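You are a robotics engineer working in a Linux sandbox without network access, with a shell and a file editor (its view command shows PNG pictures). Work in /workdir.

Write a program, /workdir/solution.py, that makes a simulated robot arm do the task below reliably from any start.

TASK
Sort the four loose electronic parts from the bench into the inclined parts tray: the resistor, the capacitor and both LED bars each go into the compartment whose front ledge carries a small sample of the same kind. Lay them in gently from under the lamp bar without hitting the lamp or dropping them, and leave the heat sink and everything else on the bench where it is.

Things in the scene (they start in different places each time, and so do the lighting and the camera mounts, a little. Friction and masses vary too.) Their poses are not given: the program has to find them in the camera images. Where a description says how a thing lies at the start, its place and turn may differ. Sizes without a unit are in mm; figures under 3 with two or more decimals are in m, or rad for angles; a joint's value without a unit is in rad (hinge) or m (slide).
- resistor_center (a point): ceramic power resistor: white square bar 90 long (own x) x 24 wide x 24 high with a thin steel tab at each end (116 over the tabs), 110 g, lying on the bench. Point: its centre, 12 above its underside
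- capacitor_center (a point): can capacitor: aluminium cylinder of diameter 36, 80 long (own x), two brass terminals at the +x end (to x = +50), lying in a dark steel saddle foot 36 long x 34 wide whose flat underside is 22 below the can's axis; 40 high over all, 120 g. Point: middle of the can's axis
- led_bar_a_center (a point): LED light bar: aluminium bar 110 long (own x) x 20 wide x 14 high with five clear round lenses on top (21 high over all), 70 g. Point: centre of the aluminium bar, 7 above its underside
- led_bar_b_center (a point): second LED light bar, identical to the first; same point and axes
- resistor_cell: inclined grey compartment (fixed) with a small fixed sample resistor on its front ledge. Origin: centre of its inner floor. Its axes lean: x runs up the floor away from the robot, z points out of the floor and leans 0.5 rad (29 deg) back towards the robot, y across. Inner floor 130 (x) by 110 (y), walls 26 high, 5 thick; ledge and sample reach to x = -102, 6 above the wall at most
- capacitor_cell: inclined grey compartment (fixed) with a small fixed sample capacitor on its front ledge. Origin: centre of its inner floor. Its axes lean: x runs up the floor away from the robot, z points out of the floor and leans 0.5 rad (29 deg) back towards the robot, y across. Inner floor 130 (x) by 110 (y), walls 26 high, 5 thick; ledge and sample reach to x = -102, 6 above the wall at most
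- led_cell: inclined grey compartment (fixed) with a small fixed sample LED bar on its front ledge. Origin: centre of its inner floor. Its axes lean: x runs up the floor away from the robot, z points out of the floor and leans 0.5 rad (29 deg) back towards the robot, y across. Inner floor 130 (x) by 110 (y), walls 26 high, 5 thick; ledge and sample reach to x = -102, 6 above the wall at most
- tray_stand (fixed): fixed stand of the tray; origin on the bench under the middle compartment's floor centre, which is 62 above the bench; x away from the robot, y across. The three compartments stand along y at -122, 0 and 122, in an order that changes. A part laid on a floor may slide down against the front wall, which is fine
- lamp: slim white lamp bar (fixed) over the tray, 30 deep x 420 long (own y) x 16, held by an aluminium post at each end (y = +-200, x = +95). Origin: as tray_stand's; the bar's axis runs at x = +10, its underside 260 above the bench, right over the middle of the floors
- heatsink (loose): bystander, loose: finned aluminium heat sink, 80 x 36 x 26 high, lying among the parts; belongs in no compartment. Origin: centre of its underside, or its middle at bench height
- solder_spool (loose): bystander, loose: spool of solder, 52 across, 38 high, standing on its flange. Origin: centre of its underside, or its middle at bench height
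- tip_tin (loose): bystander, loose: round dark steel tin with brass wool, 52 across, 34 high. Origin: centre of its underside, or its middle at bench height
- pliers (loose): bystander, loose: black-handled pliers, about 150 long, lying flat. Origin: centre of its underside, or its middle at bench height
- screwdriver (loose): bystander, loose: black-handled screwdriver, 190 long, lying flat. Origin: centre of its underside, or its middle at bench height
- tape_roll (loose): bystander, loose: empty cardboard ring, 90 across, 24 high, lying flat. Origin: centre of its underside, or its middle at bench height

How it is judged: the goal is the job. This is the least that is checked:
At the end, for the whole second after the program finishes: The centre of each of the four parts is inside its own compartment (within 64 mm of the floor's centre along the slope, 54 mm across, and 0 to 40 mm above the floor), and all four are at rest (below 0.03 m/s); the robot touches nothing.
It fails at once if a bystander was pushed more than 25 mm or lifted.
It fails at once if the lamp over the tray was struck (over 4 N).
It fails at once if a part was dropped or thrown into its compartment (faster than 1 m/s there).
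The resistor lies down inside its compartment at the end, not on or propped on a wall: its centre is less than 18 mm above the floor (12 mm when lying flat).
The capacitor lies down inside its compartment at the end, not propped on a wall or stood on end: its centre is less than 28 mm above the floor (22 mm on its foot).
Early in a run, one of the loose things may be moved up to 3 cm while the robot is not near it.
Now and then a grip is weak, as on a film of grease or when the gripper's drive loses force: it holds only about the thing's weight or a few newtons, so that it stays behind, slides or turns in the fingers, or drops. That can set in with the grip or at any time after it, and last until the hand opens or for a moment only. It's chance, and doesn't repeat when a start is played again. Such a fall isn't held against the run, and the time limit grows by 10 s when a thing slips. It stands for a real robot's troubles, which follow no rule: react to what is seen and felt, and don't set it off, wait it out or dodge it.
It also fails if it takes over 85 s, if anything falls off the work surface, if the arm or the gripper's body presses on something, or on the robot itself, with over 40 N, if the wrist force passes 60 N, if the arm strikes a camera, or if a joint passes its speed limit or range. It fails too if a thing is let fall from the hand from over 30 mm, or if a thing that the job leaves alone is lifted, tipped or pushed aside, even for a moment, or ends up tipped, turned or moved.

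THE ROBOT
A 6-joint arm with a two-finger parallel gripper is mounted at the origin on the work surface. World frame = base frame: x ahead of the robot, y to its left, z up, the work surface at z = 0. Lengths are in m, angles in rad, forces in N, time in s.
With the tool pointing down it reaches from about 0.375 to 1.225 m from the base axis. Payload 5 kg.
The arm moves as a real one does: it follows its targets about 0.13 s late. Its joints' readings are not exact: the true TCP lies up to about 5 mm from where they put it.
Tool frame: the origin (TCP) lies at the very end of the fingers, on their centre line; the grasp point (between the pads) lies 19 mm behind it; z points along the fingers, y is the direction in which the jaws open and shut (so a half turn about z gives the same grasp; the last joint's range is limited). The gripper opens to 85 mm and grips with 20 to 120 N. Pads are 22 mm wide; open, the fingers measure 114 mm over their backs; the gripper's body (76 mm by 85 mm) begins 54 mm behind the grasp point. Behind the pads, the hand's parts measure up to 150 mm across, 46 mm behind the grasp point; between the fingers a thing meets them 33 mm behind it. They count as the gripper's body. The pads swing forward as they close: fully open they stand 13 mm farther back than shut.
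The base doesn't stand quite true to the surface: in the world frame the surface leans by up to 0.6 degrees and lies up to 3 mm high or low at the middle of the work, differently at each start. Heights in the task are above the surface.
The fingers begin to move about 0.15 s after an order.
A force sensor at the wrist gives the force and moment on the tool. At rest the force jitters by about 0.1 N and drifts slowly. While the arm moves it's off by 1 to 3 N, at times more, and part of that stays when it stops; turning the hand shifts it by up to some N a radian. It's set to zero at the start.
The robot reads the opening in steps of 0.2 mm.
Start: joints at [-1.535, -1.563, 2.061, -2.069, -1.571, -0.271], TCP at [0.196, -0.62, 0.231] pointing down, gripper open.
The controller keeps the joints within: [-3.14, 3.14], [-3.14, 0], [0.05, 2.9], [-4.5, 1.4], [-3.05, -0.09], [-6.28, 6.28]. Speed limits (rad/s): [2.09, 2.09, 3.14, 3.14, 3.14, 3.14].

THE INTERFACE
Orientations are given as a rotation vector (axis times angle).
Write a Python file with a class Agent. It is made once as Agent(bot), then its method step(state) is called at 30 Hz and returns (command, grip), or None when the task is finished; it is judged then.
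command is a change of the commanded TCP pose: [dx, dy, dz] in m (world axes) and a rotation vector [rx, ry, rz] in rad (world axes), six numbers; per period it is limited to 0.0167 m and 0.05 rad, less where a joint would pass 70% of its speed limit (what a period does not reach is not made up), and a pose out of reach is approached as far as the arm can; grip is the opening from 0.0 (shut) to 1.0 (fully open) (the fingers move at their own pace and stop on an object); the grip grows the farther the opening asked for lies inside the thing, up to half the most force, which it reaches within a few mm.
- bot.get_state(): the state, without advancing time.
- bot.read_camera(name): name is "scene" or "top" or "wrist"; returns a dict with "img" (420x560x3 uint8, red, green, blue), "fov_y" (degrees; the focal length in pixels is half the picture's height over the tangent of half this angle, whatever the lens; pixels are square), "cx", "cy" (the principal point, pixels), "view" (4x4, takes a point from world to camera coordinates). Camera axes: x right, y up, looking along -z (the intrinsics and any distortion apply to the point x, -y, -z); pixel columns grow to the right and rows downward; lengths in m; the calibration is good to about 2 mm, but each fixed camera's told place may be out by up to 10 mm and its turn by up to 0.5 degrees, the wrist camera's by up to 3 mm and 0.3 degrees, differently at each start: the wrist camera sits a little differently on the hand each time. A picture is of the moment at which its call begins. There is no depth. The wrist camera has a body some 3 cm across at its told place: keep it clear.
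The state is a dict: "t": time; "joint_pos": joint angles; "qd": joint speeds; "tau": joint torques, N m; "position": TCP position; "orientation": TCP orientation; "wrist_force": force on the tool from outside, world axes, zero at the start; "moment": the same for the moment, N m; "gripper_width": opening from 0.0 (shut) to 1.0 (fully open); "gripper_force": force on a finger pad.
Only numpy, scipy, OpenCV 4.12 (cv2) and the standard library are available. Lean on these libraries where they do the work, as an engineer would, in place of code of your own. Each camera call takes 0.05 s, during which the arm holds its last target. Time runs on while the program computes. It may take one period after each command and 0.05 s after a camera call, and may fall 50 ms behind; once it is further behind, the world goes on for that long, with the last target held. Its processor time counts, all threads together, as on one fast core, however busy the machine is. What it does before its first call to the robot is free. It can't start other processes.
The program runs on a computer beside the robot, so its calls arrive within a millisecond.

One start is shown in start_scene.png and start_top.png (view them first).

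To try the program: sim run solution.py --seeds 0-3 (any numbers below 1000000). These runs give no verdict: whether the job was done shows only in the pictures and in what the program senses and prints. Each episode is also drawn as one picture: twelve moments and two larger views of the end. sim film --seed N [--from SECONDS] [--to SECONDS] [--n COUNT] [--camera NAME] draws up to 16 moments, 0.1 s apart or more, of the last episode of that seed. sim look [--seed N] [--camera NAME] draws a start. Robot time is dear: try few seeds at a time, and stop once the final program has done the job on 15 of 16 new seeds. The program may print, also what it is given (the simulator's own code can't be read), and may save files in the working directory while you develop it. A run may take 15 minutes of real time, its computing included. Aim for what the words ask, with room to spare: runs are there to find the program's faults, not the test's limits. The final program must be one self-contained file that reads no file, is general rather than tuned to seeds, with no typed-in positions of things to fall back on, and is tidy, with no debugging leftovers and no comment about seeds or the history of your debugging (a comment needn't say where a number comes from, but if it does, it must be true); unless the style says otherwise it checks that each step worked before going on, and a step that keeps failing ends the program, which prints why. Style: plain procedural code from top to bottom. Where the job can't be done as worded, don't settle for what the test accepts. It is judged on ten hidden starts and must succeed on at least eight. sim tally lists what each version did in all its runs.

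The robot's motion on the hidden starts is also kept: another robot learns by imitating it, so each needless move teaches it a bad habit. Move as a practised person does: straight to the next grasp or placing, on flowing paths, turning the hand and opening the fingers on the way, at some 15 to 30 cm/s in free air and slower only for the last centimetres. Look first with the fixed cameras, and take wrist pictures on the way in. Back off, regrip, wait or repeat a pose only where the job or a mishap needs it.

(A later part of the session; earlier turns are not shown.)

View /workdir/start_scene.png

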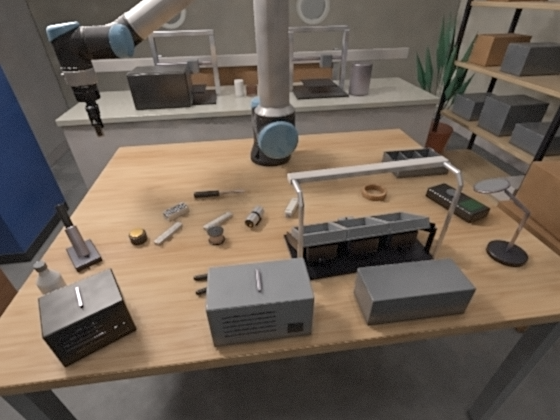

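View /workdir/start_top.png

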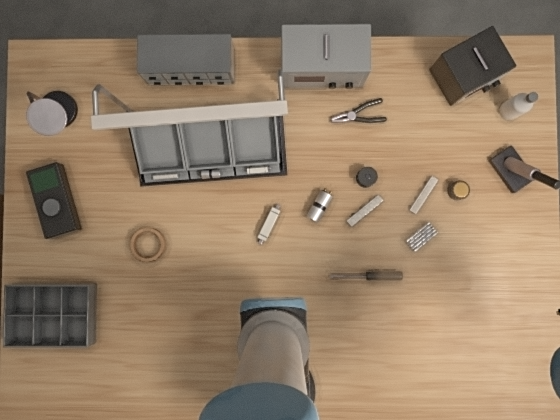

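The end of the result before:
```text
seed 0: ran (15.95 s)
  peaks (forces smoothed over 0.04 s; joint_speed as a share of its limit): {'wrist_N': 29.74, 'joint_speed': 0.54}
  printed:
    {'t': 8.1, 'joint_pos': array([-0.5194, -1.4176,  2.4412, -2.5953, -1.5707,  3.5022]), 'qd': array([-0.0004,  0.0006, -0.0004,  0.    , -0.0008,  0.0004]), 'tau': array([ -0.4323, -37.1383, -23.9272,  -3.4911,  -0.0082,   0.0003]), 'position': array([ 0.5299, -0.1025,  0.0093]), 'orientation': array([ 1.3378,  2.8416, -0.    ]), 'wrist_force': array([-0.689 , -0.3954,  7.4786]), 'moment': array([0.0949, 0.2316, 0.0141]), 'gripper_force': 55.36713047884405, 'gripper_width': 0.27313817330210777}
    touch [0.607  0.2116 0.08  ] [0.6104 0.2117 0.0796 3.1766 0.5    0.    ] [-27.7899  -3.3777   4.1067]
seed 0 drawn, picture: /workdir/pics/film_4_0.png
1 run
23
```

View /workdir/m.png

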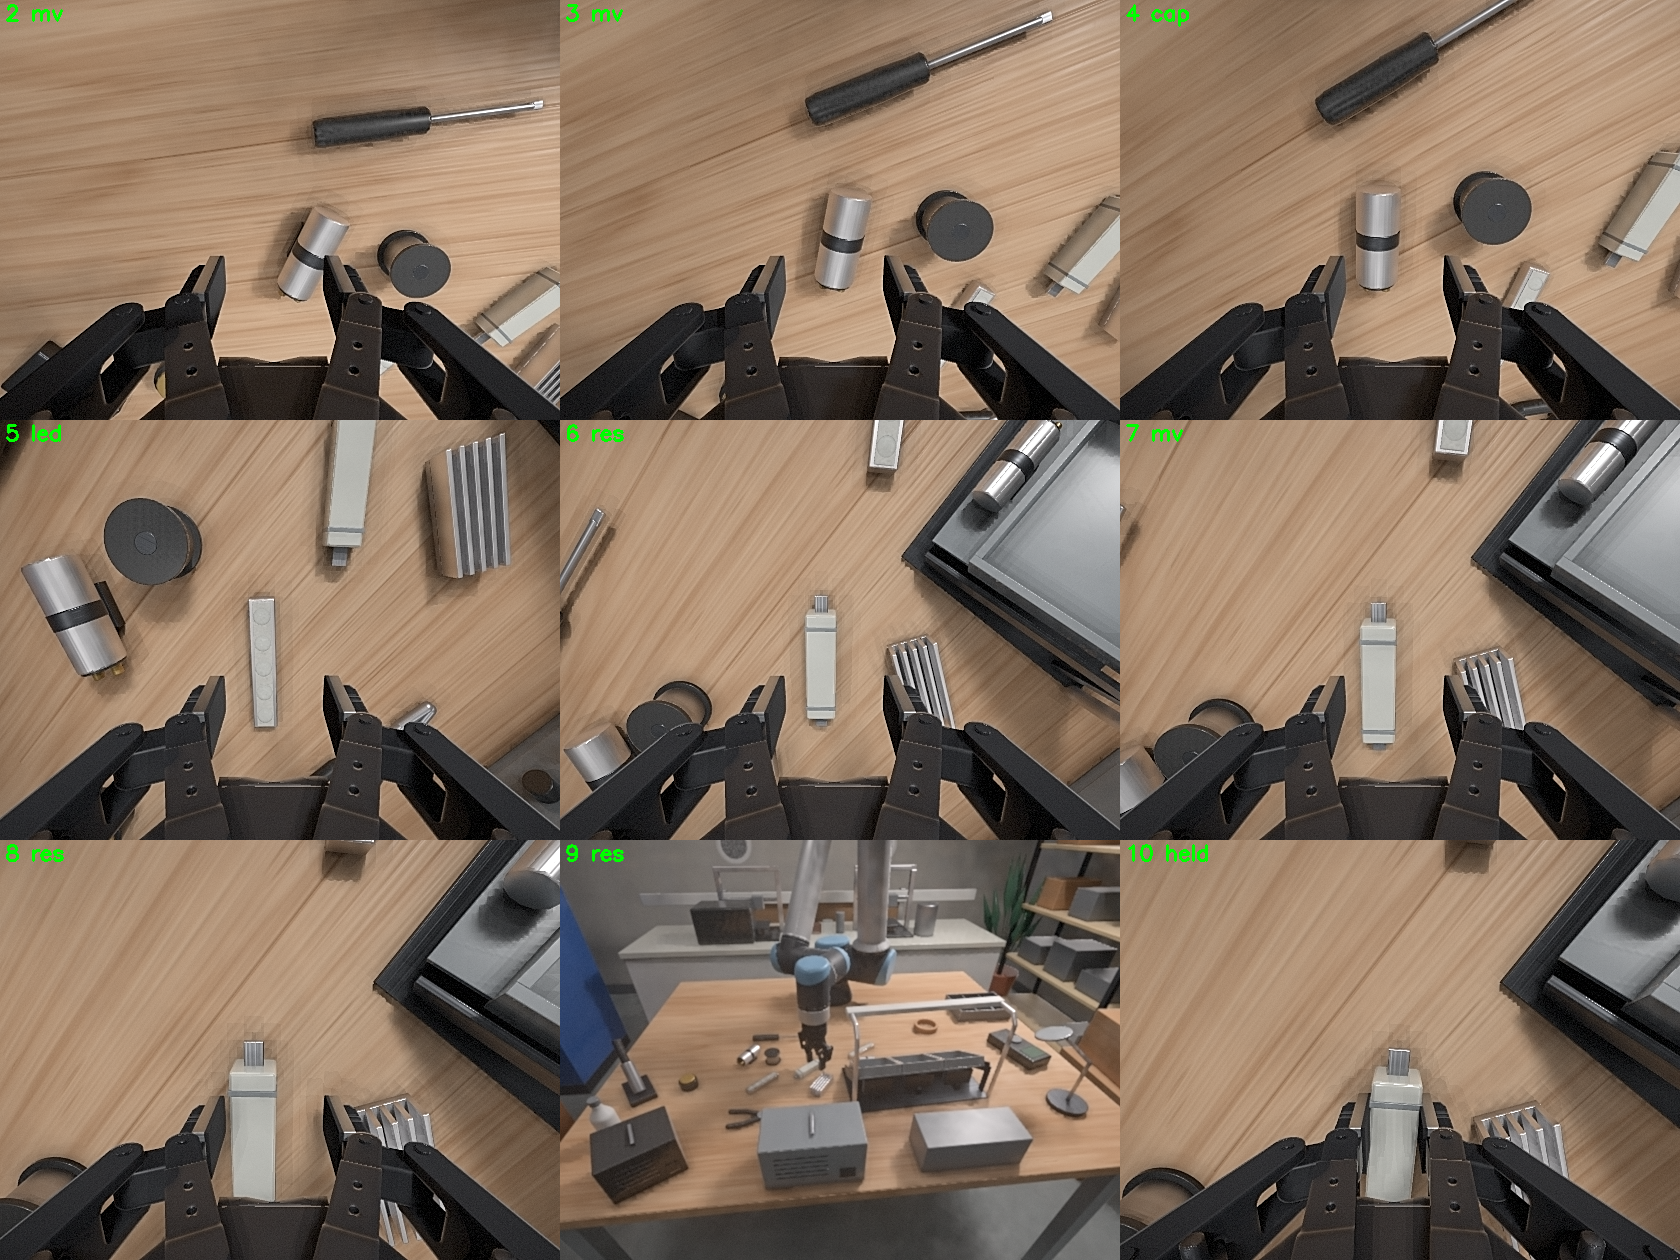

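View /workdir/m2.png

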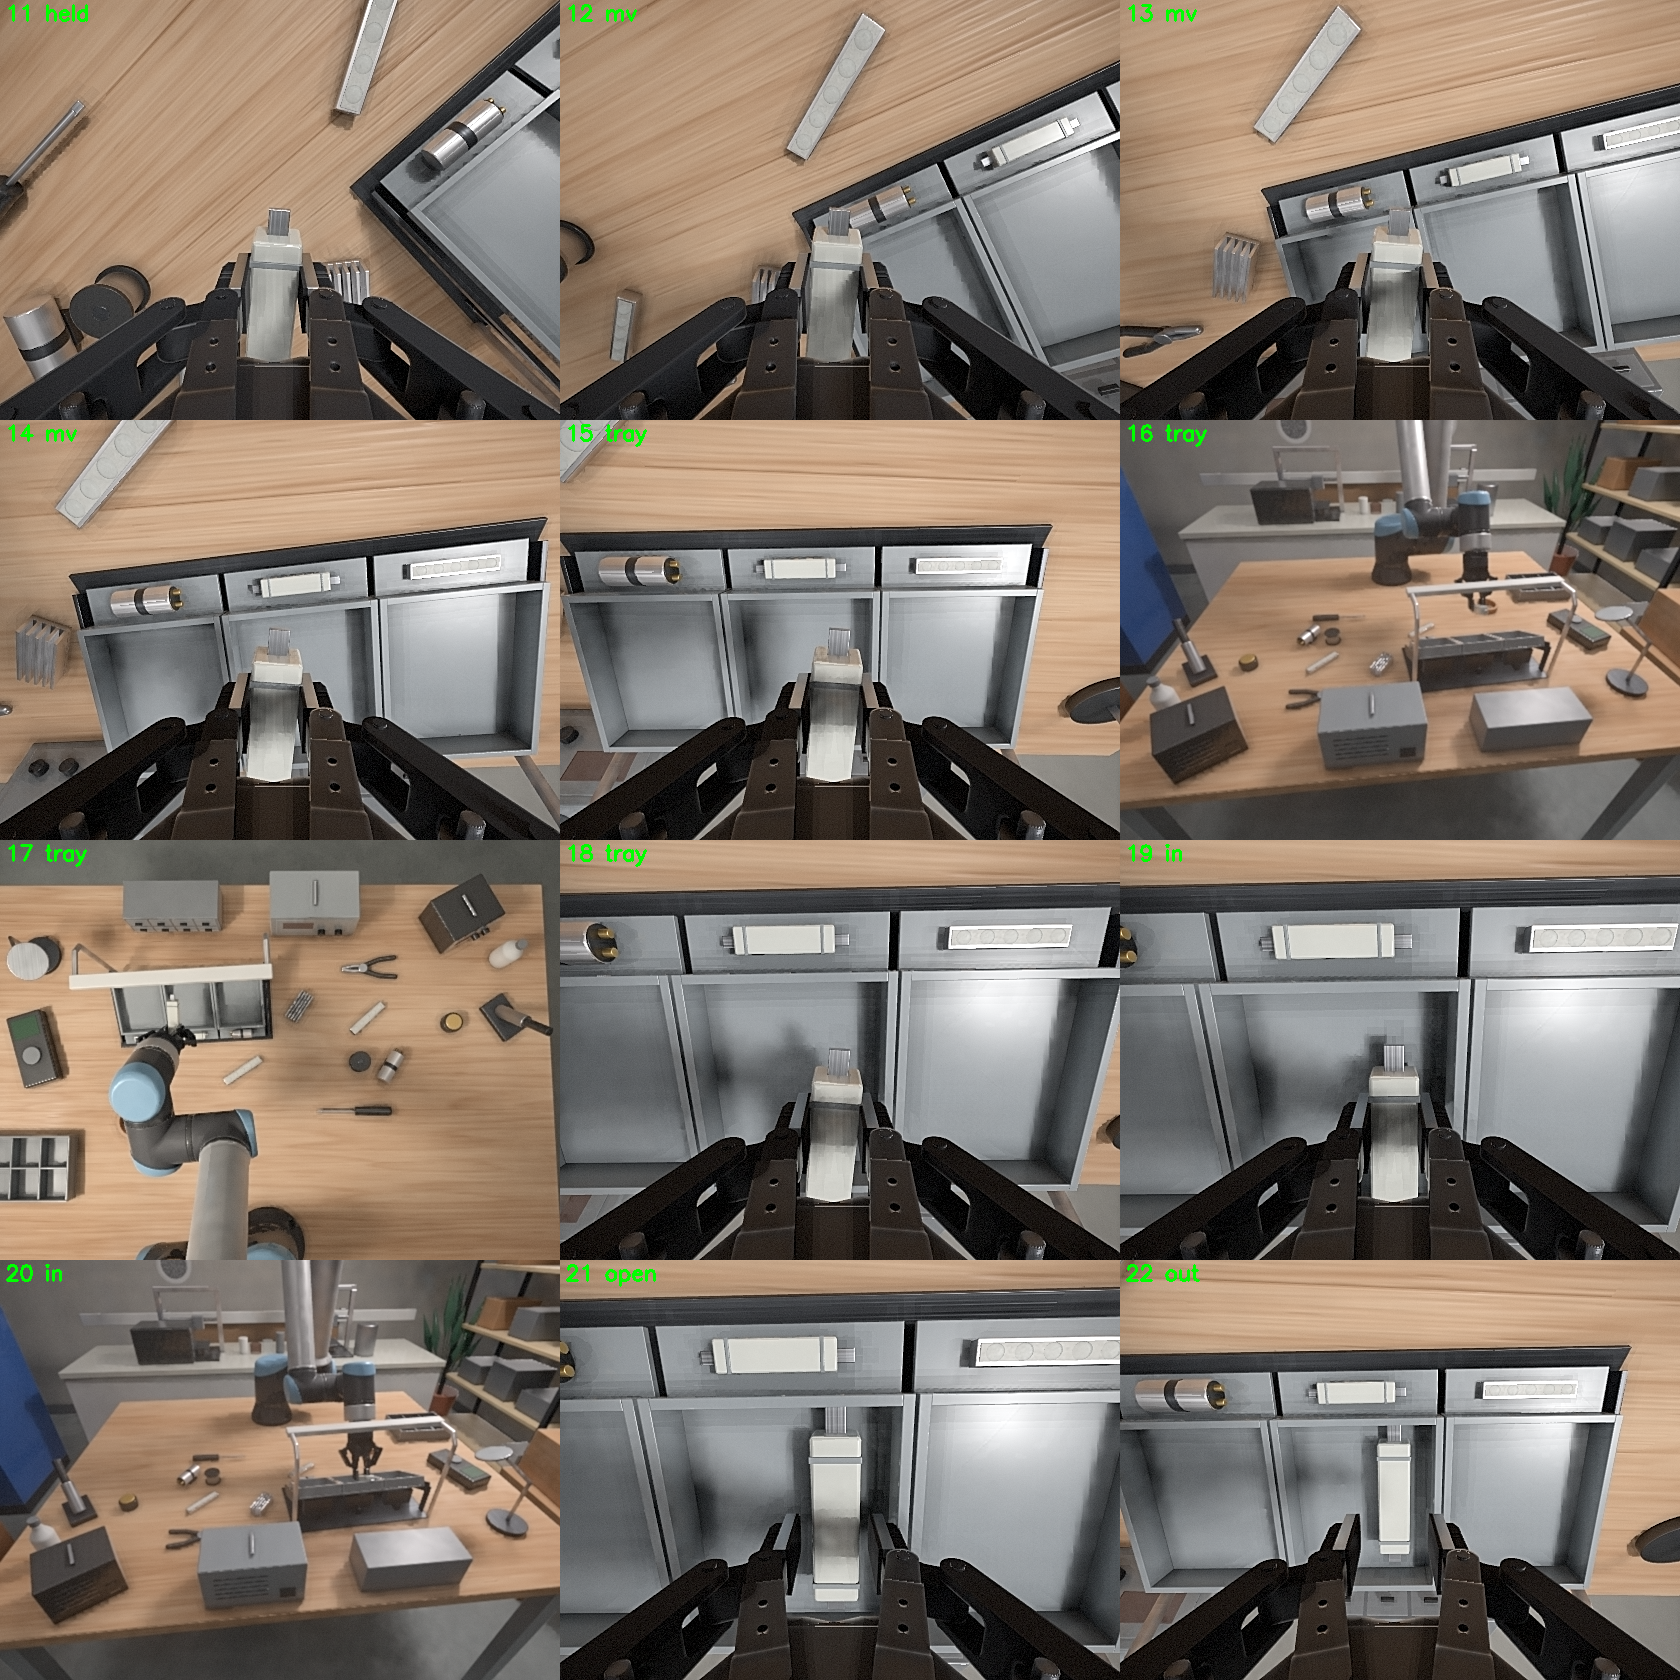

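```bash
cd /workdir; for s in $(seq 0 39); do f=$(sim look --seed $s --camera wrist | cut -d' ' -f2); mv $f dev/data/wrist_$s.png; done; python3 -c "
import pickle,cv2,numpy as np
P,L=pickle.load(open('dev/data/probe1.pkl','rb'))
def z(i,x,y,w,h,k): return cv2.resize(P[i][2]['img'][y:y+h,x:x+w,::-1],None,fx=k,fy=k,interpolation=cv2.INTER_CUBIC)
a=np.hstack([z(4,210,165,90,150,4),z(5,215,165,90,150,4),z(6,215,165,90,150,4),z(5,15,125,120,150,4)])
b=np.hstack([z(11,210,195,130,180,4),z(8,190,190,130,180,4),z(21,210,140,130,180,4)])
cv2.imwrite('m.png',np.vstack([a,b]))
cv2.imwrite('m2.png',z(22,0,60,560,300,3))
W=[cv2.resize(cv2.imread(f'dev/data/wrist_{i}.png')[250:330,130:430],None,fx=2,fy=2) for i in range(24)]
cv2.imwrite('m3.png',np.vstack([np.hstack(W[k:k+3]) for k in range(0,24,3)]))
np.set_printoptions(precision=4,suppress=True,linewidth=150)
for l in L[:85:6]+L[195:240]: print(round(l['t'],3),l['cmd'][:3] if l['cmd'] is not None else 0,l['position'],l['grip'],round(l['gripper_width']*85,1),round(l['gripper_force'],1),l['wrist_force'].round(1))
"
```

View /workdir/m.png

View /workdir/m2.png

View /workdir/m3.png

```text
0.0 0 [ 0.1963 -0.6197  0.2313] 1.0 85.1 0.0 [0. 0. 0.]
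0.3 [ 0.2003 -0.6146  0.2293] [ 0.1974 -0.6183  0.2308] 0.6 79.4 0.0 [-0.5 -0.3  0.3]
0.5 [ 0.2115 -0.6003  0.2236] [ 0.2044 -0.6095  0.2273] 0.6 51.9 0.0 [-0.4 -0.3  0.3]
0.7 [ 0.2286 -0.5787  0.2149] [ 0.218  -0.5923  0.2204] 0.6 51.0 0.0 [-0.9 -0.4  0.2]
0.9 [ 0.2503 -0.5512  0.2039] [ 0.237  -0.5683  0.2108] 0.6 51.0 0.0 [-0.6 -0.9 -0.2]
1.1 [ 0.2752 -0.5196  0.1913] [ 0.2601 -0.5391  0.1991] 0.6 51.0 0.0 [ 0.2 -0.4 -0.2]
1.3 [ 0.3021 -0.4855  0.1777] [ 0.2859 -0.5065  0.186 ] 0.6 51.0 0.0 [-1.  -0.6 -0.3]
1.5 [ 0.3297 -0.4505  0.1637] [ 0.3131 -0.472   0.1722] 0.6 51.0 0.0 [ 0.7  0.4 -0.1]
1.7 [ 0.3566 -0.4164  0.15  ] [ 0.3405 -0.4373  0.1583] 0.6 51.0 0.0 [ 0.4 -0.4 -0.1]
1.9 [ 0.3815 -0.3848  0.1374] [ 0.3666 -0.4041  0.145 ] 0.6 51.0 0.0 [ 0.9 -0.8 -0. ]
2.1 [ 0.4032 -0.3573  0.1264] [ 0.3903 -0.3739  0.133 ] 0.6 51.0 0.0 [ 0.2 -0.5  0.7]
2.35 [ 0.4203 -0.3356  0.1177] [ 0.4114 -0.347   0.1223] 0.6 51.0 0.0 [ 0.2 -1.  -0.2]
2.6 [ 0.4315 -0.3214  0.112 ] [ 0.4268 -0.3273  0.1143] 0.6 51.0 0.0 [-0.1 -1.3 -0.2]
2.8 [ 0.4355 -0.3163  0.11  ] [ 0.4335 -0.3188  0.111 ] 0.6 51.0 0.0 [ 0.7 -0.6 -0.6]
3.0 [ 0.4355 -0.3163  0.11  ] [ 0.4354 -0.3164  0.11  ] 0.6 51.0 0.0 [ 0.1 -1.2  0. ]
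7.0 [ 0.5295 -0.1023  0.0171] [ 0.5295 -0.1023  0.0197] 0.6 51.0 0.0 [-0.1 -0.7  0.5]
7.033 [ 0.5295 -0.1023  0.0154] [ 0.5296 -0.1023  0.0193] 0.6 51.0 0.0 [ 0.1 -1.2  0.6]
7.067 [ 0.5295 -0.1023  0.0136] [ 0.5296 -0.1023  0.0185] 0.6 51.0 0.0 [-0.2 -1.   0.7]
7.1 [ 0.5295 -0.1023  0.0119] [ 0.5296 -0.1024  0.0173] 0.6 51.0 0.0 [ 0.1 -0.7  0.7]
7.133 [ 0.5295 -0.1023  0.0104] [ 0.5296 -0.1024  0.016 ] 0.6 51.0 0.0 [-0.3 -0.8  0.7]
7.167 [ 0.5295 -0.1023  0.0094] [ 0.5296 -0.1023  0.0145] 0.6 51.0 0.0 [ 0.1 -0.5  0.7]
7.2 [ 0.5295 -0.1023  0.009 ] [ 0.5295 -0.1023  0.013 ] 0.6 51.0 0.0 [-0.1 -0.9 -0.1]
7.233 [ 0.5295 -0.1023  0.009 ] [ 0.5295 -0.1023  0.0117] 0.1 51.0 0.0 [ 0.  -0.5 -0.4]
7.267 [ 0.5295 -0.1023  0.009 ] [ 0.5294 -0.1023  0.0108] 0.1 51.0 0.0 [-0.2 -0.7 -0.5]
7.3 [ 0.5295 -0.1023  0.009 ] [ 0.5294 -0.1023  0.0101] 0.1 51.0 0.0 [-0.  -1.  -0.4]
7.333 [ 0.5295 -0.1023  0.009 ] [ 0.5294 -0.1023  0.0096] 0.1 51.0 0.0 [ 0.1 -1.1 -0.3]
7.367 [ 0.5295 -0.1023  0.009 ] [ 0.5294 -0.1023  0.0094] 0.1 49.7 0.0 [ 0.1 -1.  -0.2]
7.4 [ 0.5295 -0.1023  0.009 ] [ 0.5294 -0.1023  0.0092] 0.1 45.1 0.2 [-1.5 -3.2  0.2]
7.433 [ 0.5295 -0.1023  0.009 ] [ 0.5295 -0.1023  0.0091] 0.1 40.4 0.7 [-0.9 -1.3  1.2]
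7.467 [ 0.5295 -0.1023  0.009 ] [ 0.5295 -0.1023  0.0091] 0.1 35.4 0.1 [-0.4 -1.4  0.2]
7.5 [ 0.5295 -0.1023  0.009 ] [ 0.5295 -0.1023  0.009 ] 0.1 30.4 0.1 [-0.  -1.2  0.1]
7.533 [ 0.5295 -0.1023  0.009 ] [ 0.5295 -0.1023  0.009 ] 0.1 25.4 8.0 [-1.5 -0.8  6.1]
7.567 [ 0.5295 -0.1023  0.009 ] [ 0.5299 -0.1025  0.0093] 0.1 23.2 55.4 [-0.5  0.   8.2]
7.6 [ 0.5295 -0.1023  0.009 ] [ 0.5299 -0.1025  0.0093] 0.1 23.2 55.4 [-0.8 -0.6  7.8]
7.633 [ 0.5295 -0.1023  0.009 ] [ 0.5299 -0.1025  0.0093] 0.1 23.2 55.4 [-0.8 -0.5  7.5]
7.667 [ 0.5295 -0.1023  0.009 ] [ 0.5299 -0.1025  0.0093] 0.1 23.2 55.4 [-0.8 -0.5  7.3]
7.7 [ 0.5295 -0.1023  0.009 ] [ 0.5299 -0.1025  0.0093] 0.1 23.2 55.4 [-0.8 -0.6  7.5]
7.733 [ 0.5295 -0.1023  0.009 ] [ 0.5299 -0.1025  0.0093] 0.1 23.2 55.4 [-0.7 -0.5  7.5]
7.767 [ 0.5295 -0.1023  0.009 ] [ 0.5299 -0.1025  0.0093] 0.1 23.2 55.4 [-0.8 -0.6  7.4]
7.8 [ 0.5295 -0.1023  0.009 ] [ 0.5299 -0.1025  0.0093] 0.1 23.2 55.4 [-0.7 -0.5  7.4]
7.833 [ 0.5295 -0.1023  0.009 ] [ 0.5299 -0.1025  0.0093] 0.1 23.2 55.4 [-0.8 -0.5  7.5]
7.867 [ 0.5295 -0.1023  0.009 ] [ 0.5299 -0.1025  0.0093] 0.1 23.2 55.4 [-0.8 -0.6  7.4]
7.9 [ 0.5295 -0.1023  0.009 ] [ 0.5299 -0.1025  0.0093] 0.1 23.2 55.4 [-0.8 -0.5  7.4]
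7.933 [ 0.5295 -0.1023  0.009 ] [ 0.5299 -0.1025  0.0093] 0.1 23.2 55.4 [-0.7 -0.5  7.4]
7.967 [ 0.5295 -0.1023  0.009 ] [ 0.5299 -0.1025  0.0093] 0.1 23.2 55.4 [-0.8 -0.5  7.4]
8.0 [ 0.5295 -0.1023  0.009 ] [ 0.5299 -0.1025  0.0093] 0.1 23.2 55.4 [-0.8 -0.5  7.4]
8.033 [ 0.5295 -0.1023  0.009 ] [ 0.5299 -0.1025  0.0093] 0.1 23.2 55.4 [-0.9 -0.6  7.4]
8.067 [ 0.5295 -0.1023  0.009 ] [ 0.5299 -0.1025  0.0093] 0.1 23.2 55.4 [-0.8 -0.5  7.4]
8.1 [ 0.5295 -0.1023  0.009 ] [ 0.5299 -0.1025  0.0093] 0.1 23.2 55.4 [-0.7 -0.4  7.5]
8.183 [ 0.5294 -0.1022  0.0096] [ 0.5299 -0.1025  0.0093] 0.1 23.2 55.4 [-0.5 -0.7  7. ]
8.217 [ 0.5289 -0.1019  0.0112] [ 0.5298 -0.1025  0.0094] 0.1 23.2 55.5 [ 0.8 -1.5  1.1]
8.25 [ 0.5282 -0.1013  0.0138] [ 0.5295 -0.1023  0.0096] 0.1 23.2 55.6 [ 0.3 -1.3 -1.4]
8.283 [ 0.5273 -0.1006  0.0172] [ 0.5291 -0.102   0.0103] 0.1 23.2 55.6 [ 0.3 -1.1 -2. ]
8.317 [ 0.5262 -0.0998  0.0214] [ 0.5286 -0.1017  0.0116] 0.1 23.2 55.6 [ 0.1 -1.4 -1.8]
8.35 [ 0.5249 -0.0988  0.0263] [ 0.528  -0.1012  0.0138] 0.1 23.2 55.6 [-0.2 -1.8 -1.5]
8.383 [ 0.5234 -0.0977  0.0318] [ 0.5272 -0.1006  0.0167] 0.1 23.2 55.6 [-0.  -1.5 -1.5]
8.417 [ 0.5219 -0.0965  0.0378] [ 0.5262 -0.0999  0.0203] 0.1 23.2 55.6 [-0.  -1.3 -1.6]
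8.45 [ 0.5202 -0.0952  0.0441] [ 0.5251 -0.0991  0.0246] 0.1 23.2 55.6 [-0.6 -1.4 -1.6]
8.483 [ 0.5184 -0.0939  0.0508] [ 0.5238 -0.0981  0.0295] 0.1 23.2 55.6 [-0.1 -1.4 -1.1]
8.517 [ 0.5166 -0.0925  0.0576] [ 0.5224 -0.097   0.035 ] 0.1 23.2 55.6 [-0.3 -0.4 -1.6]
```

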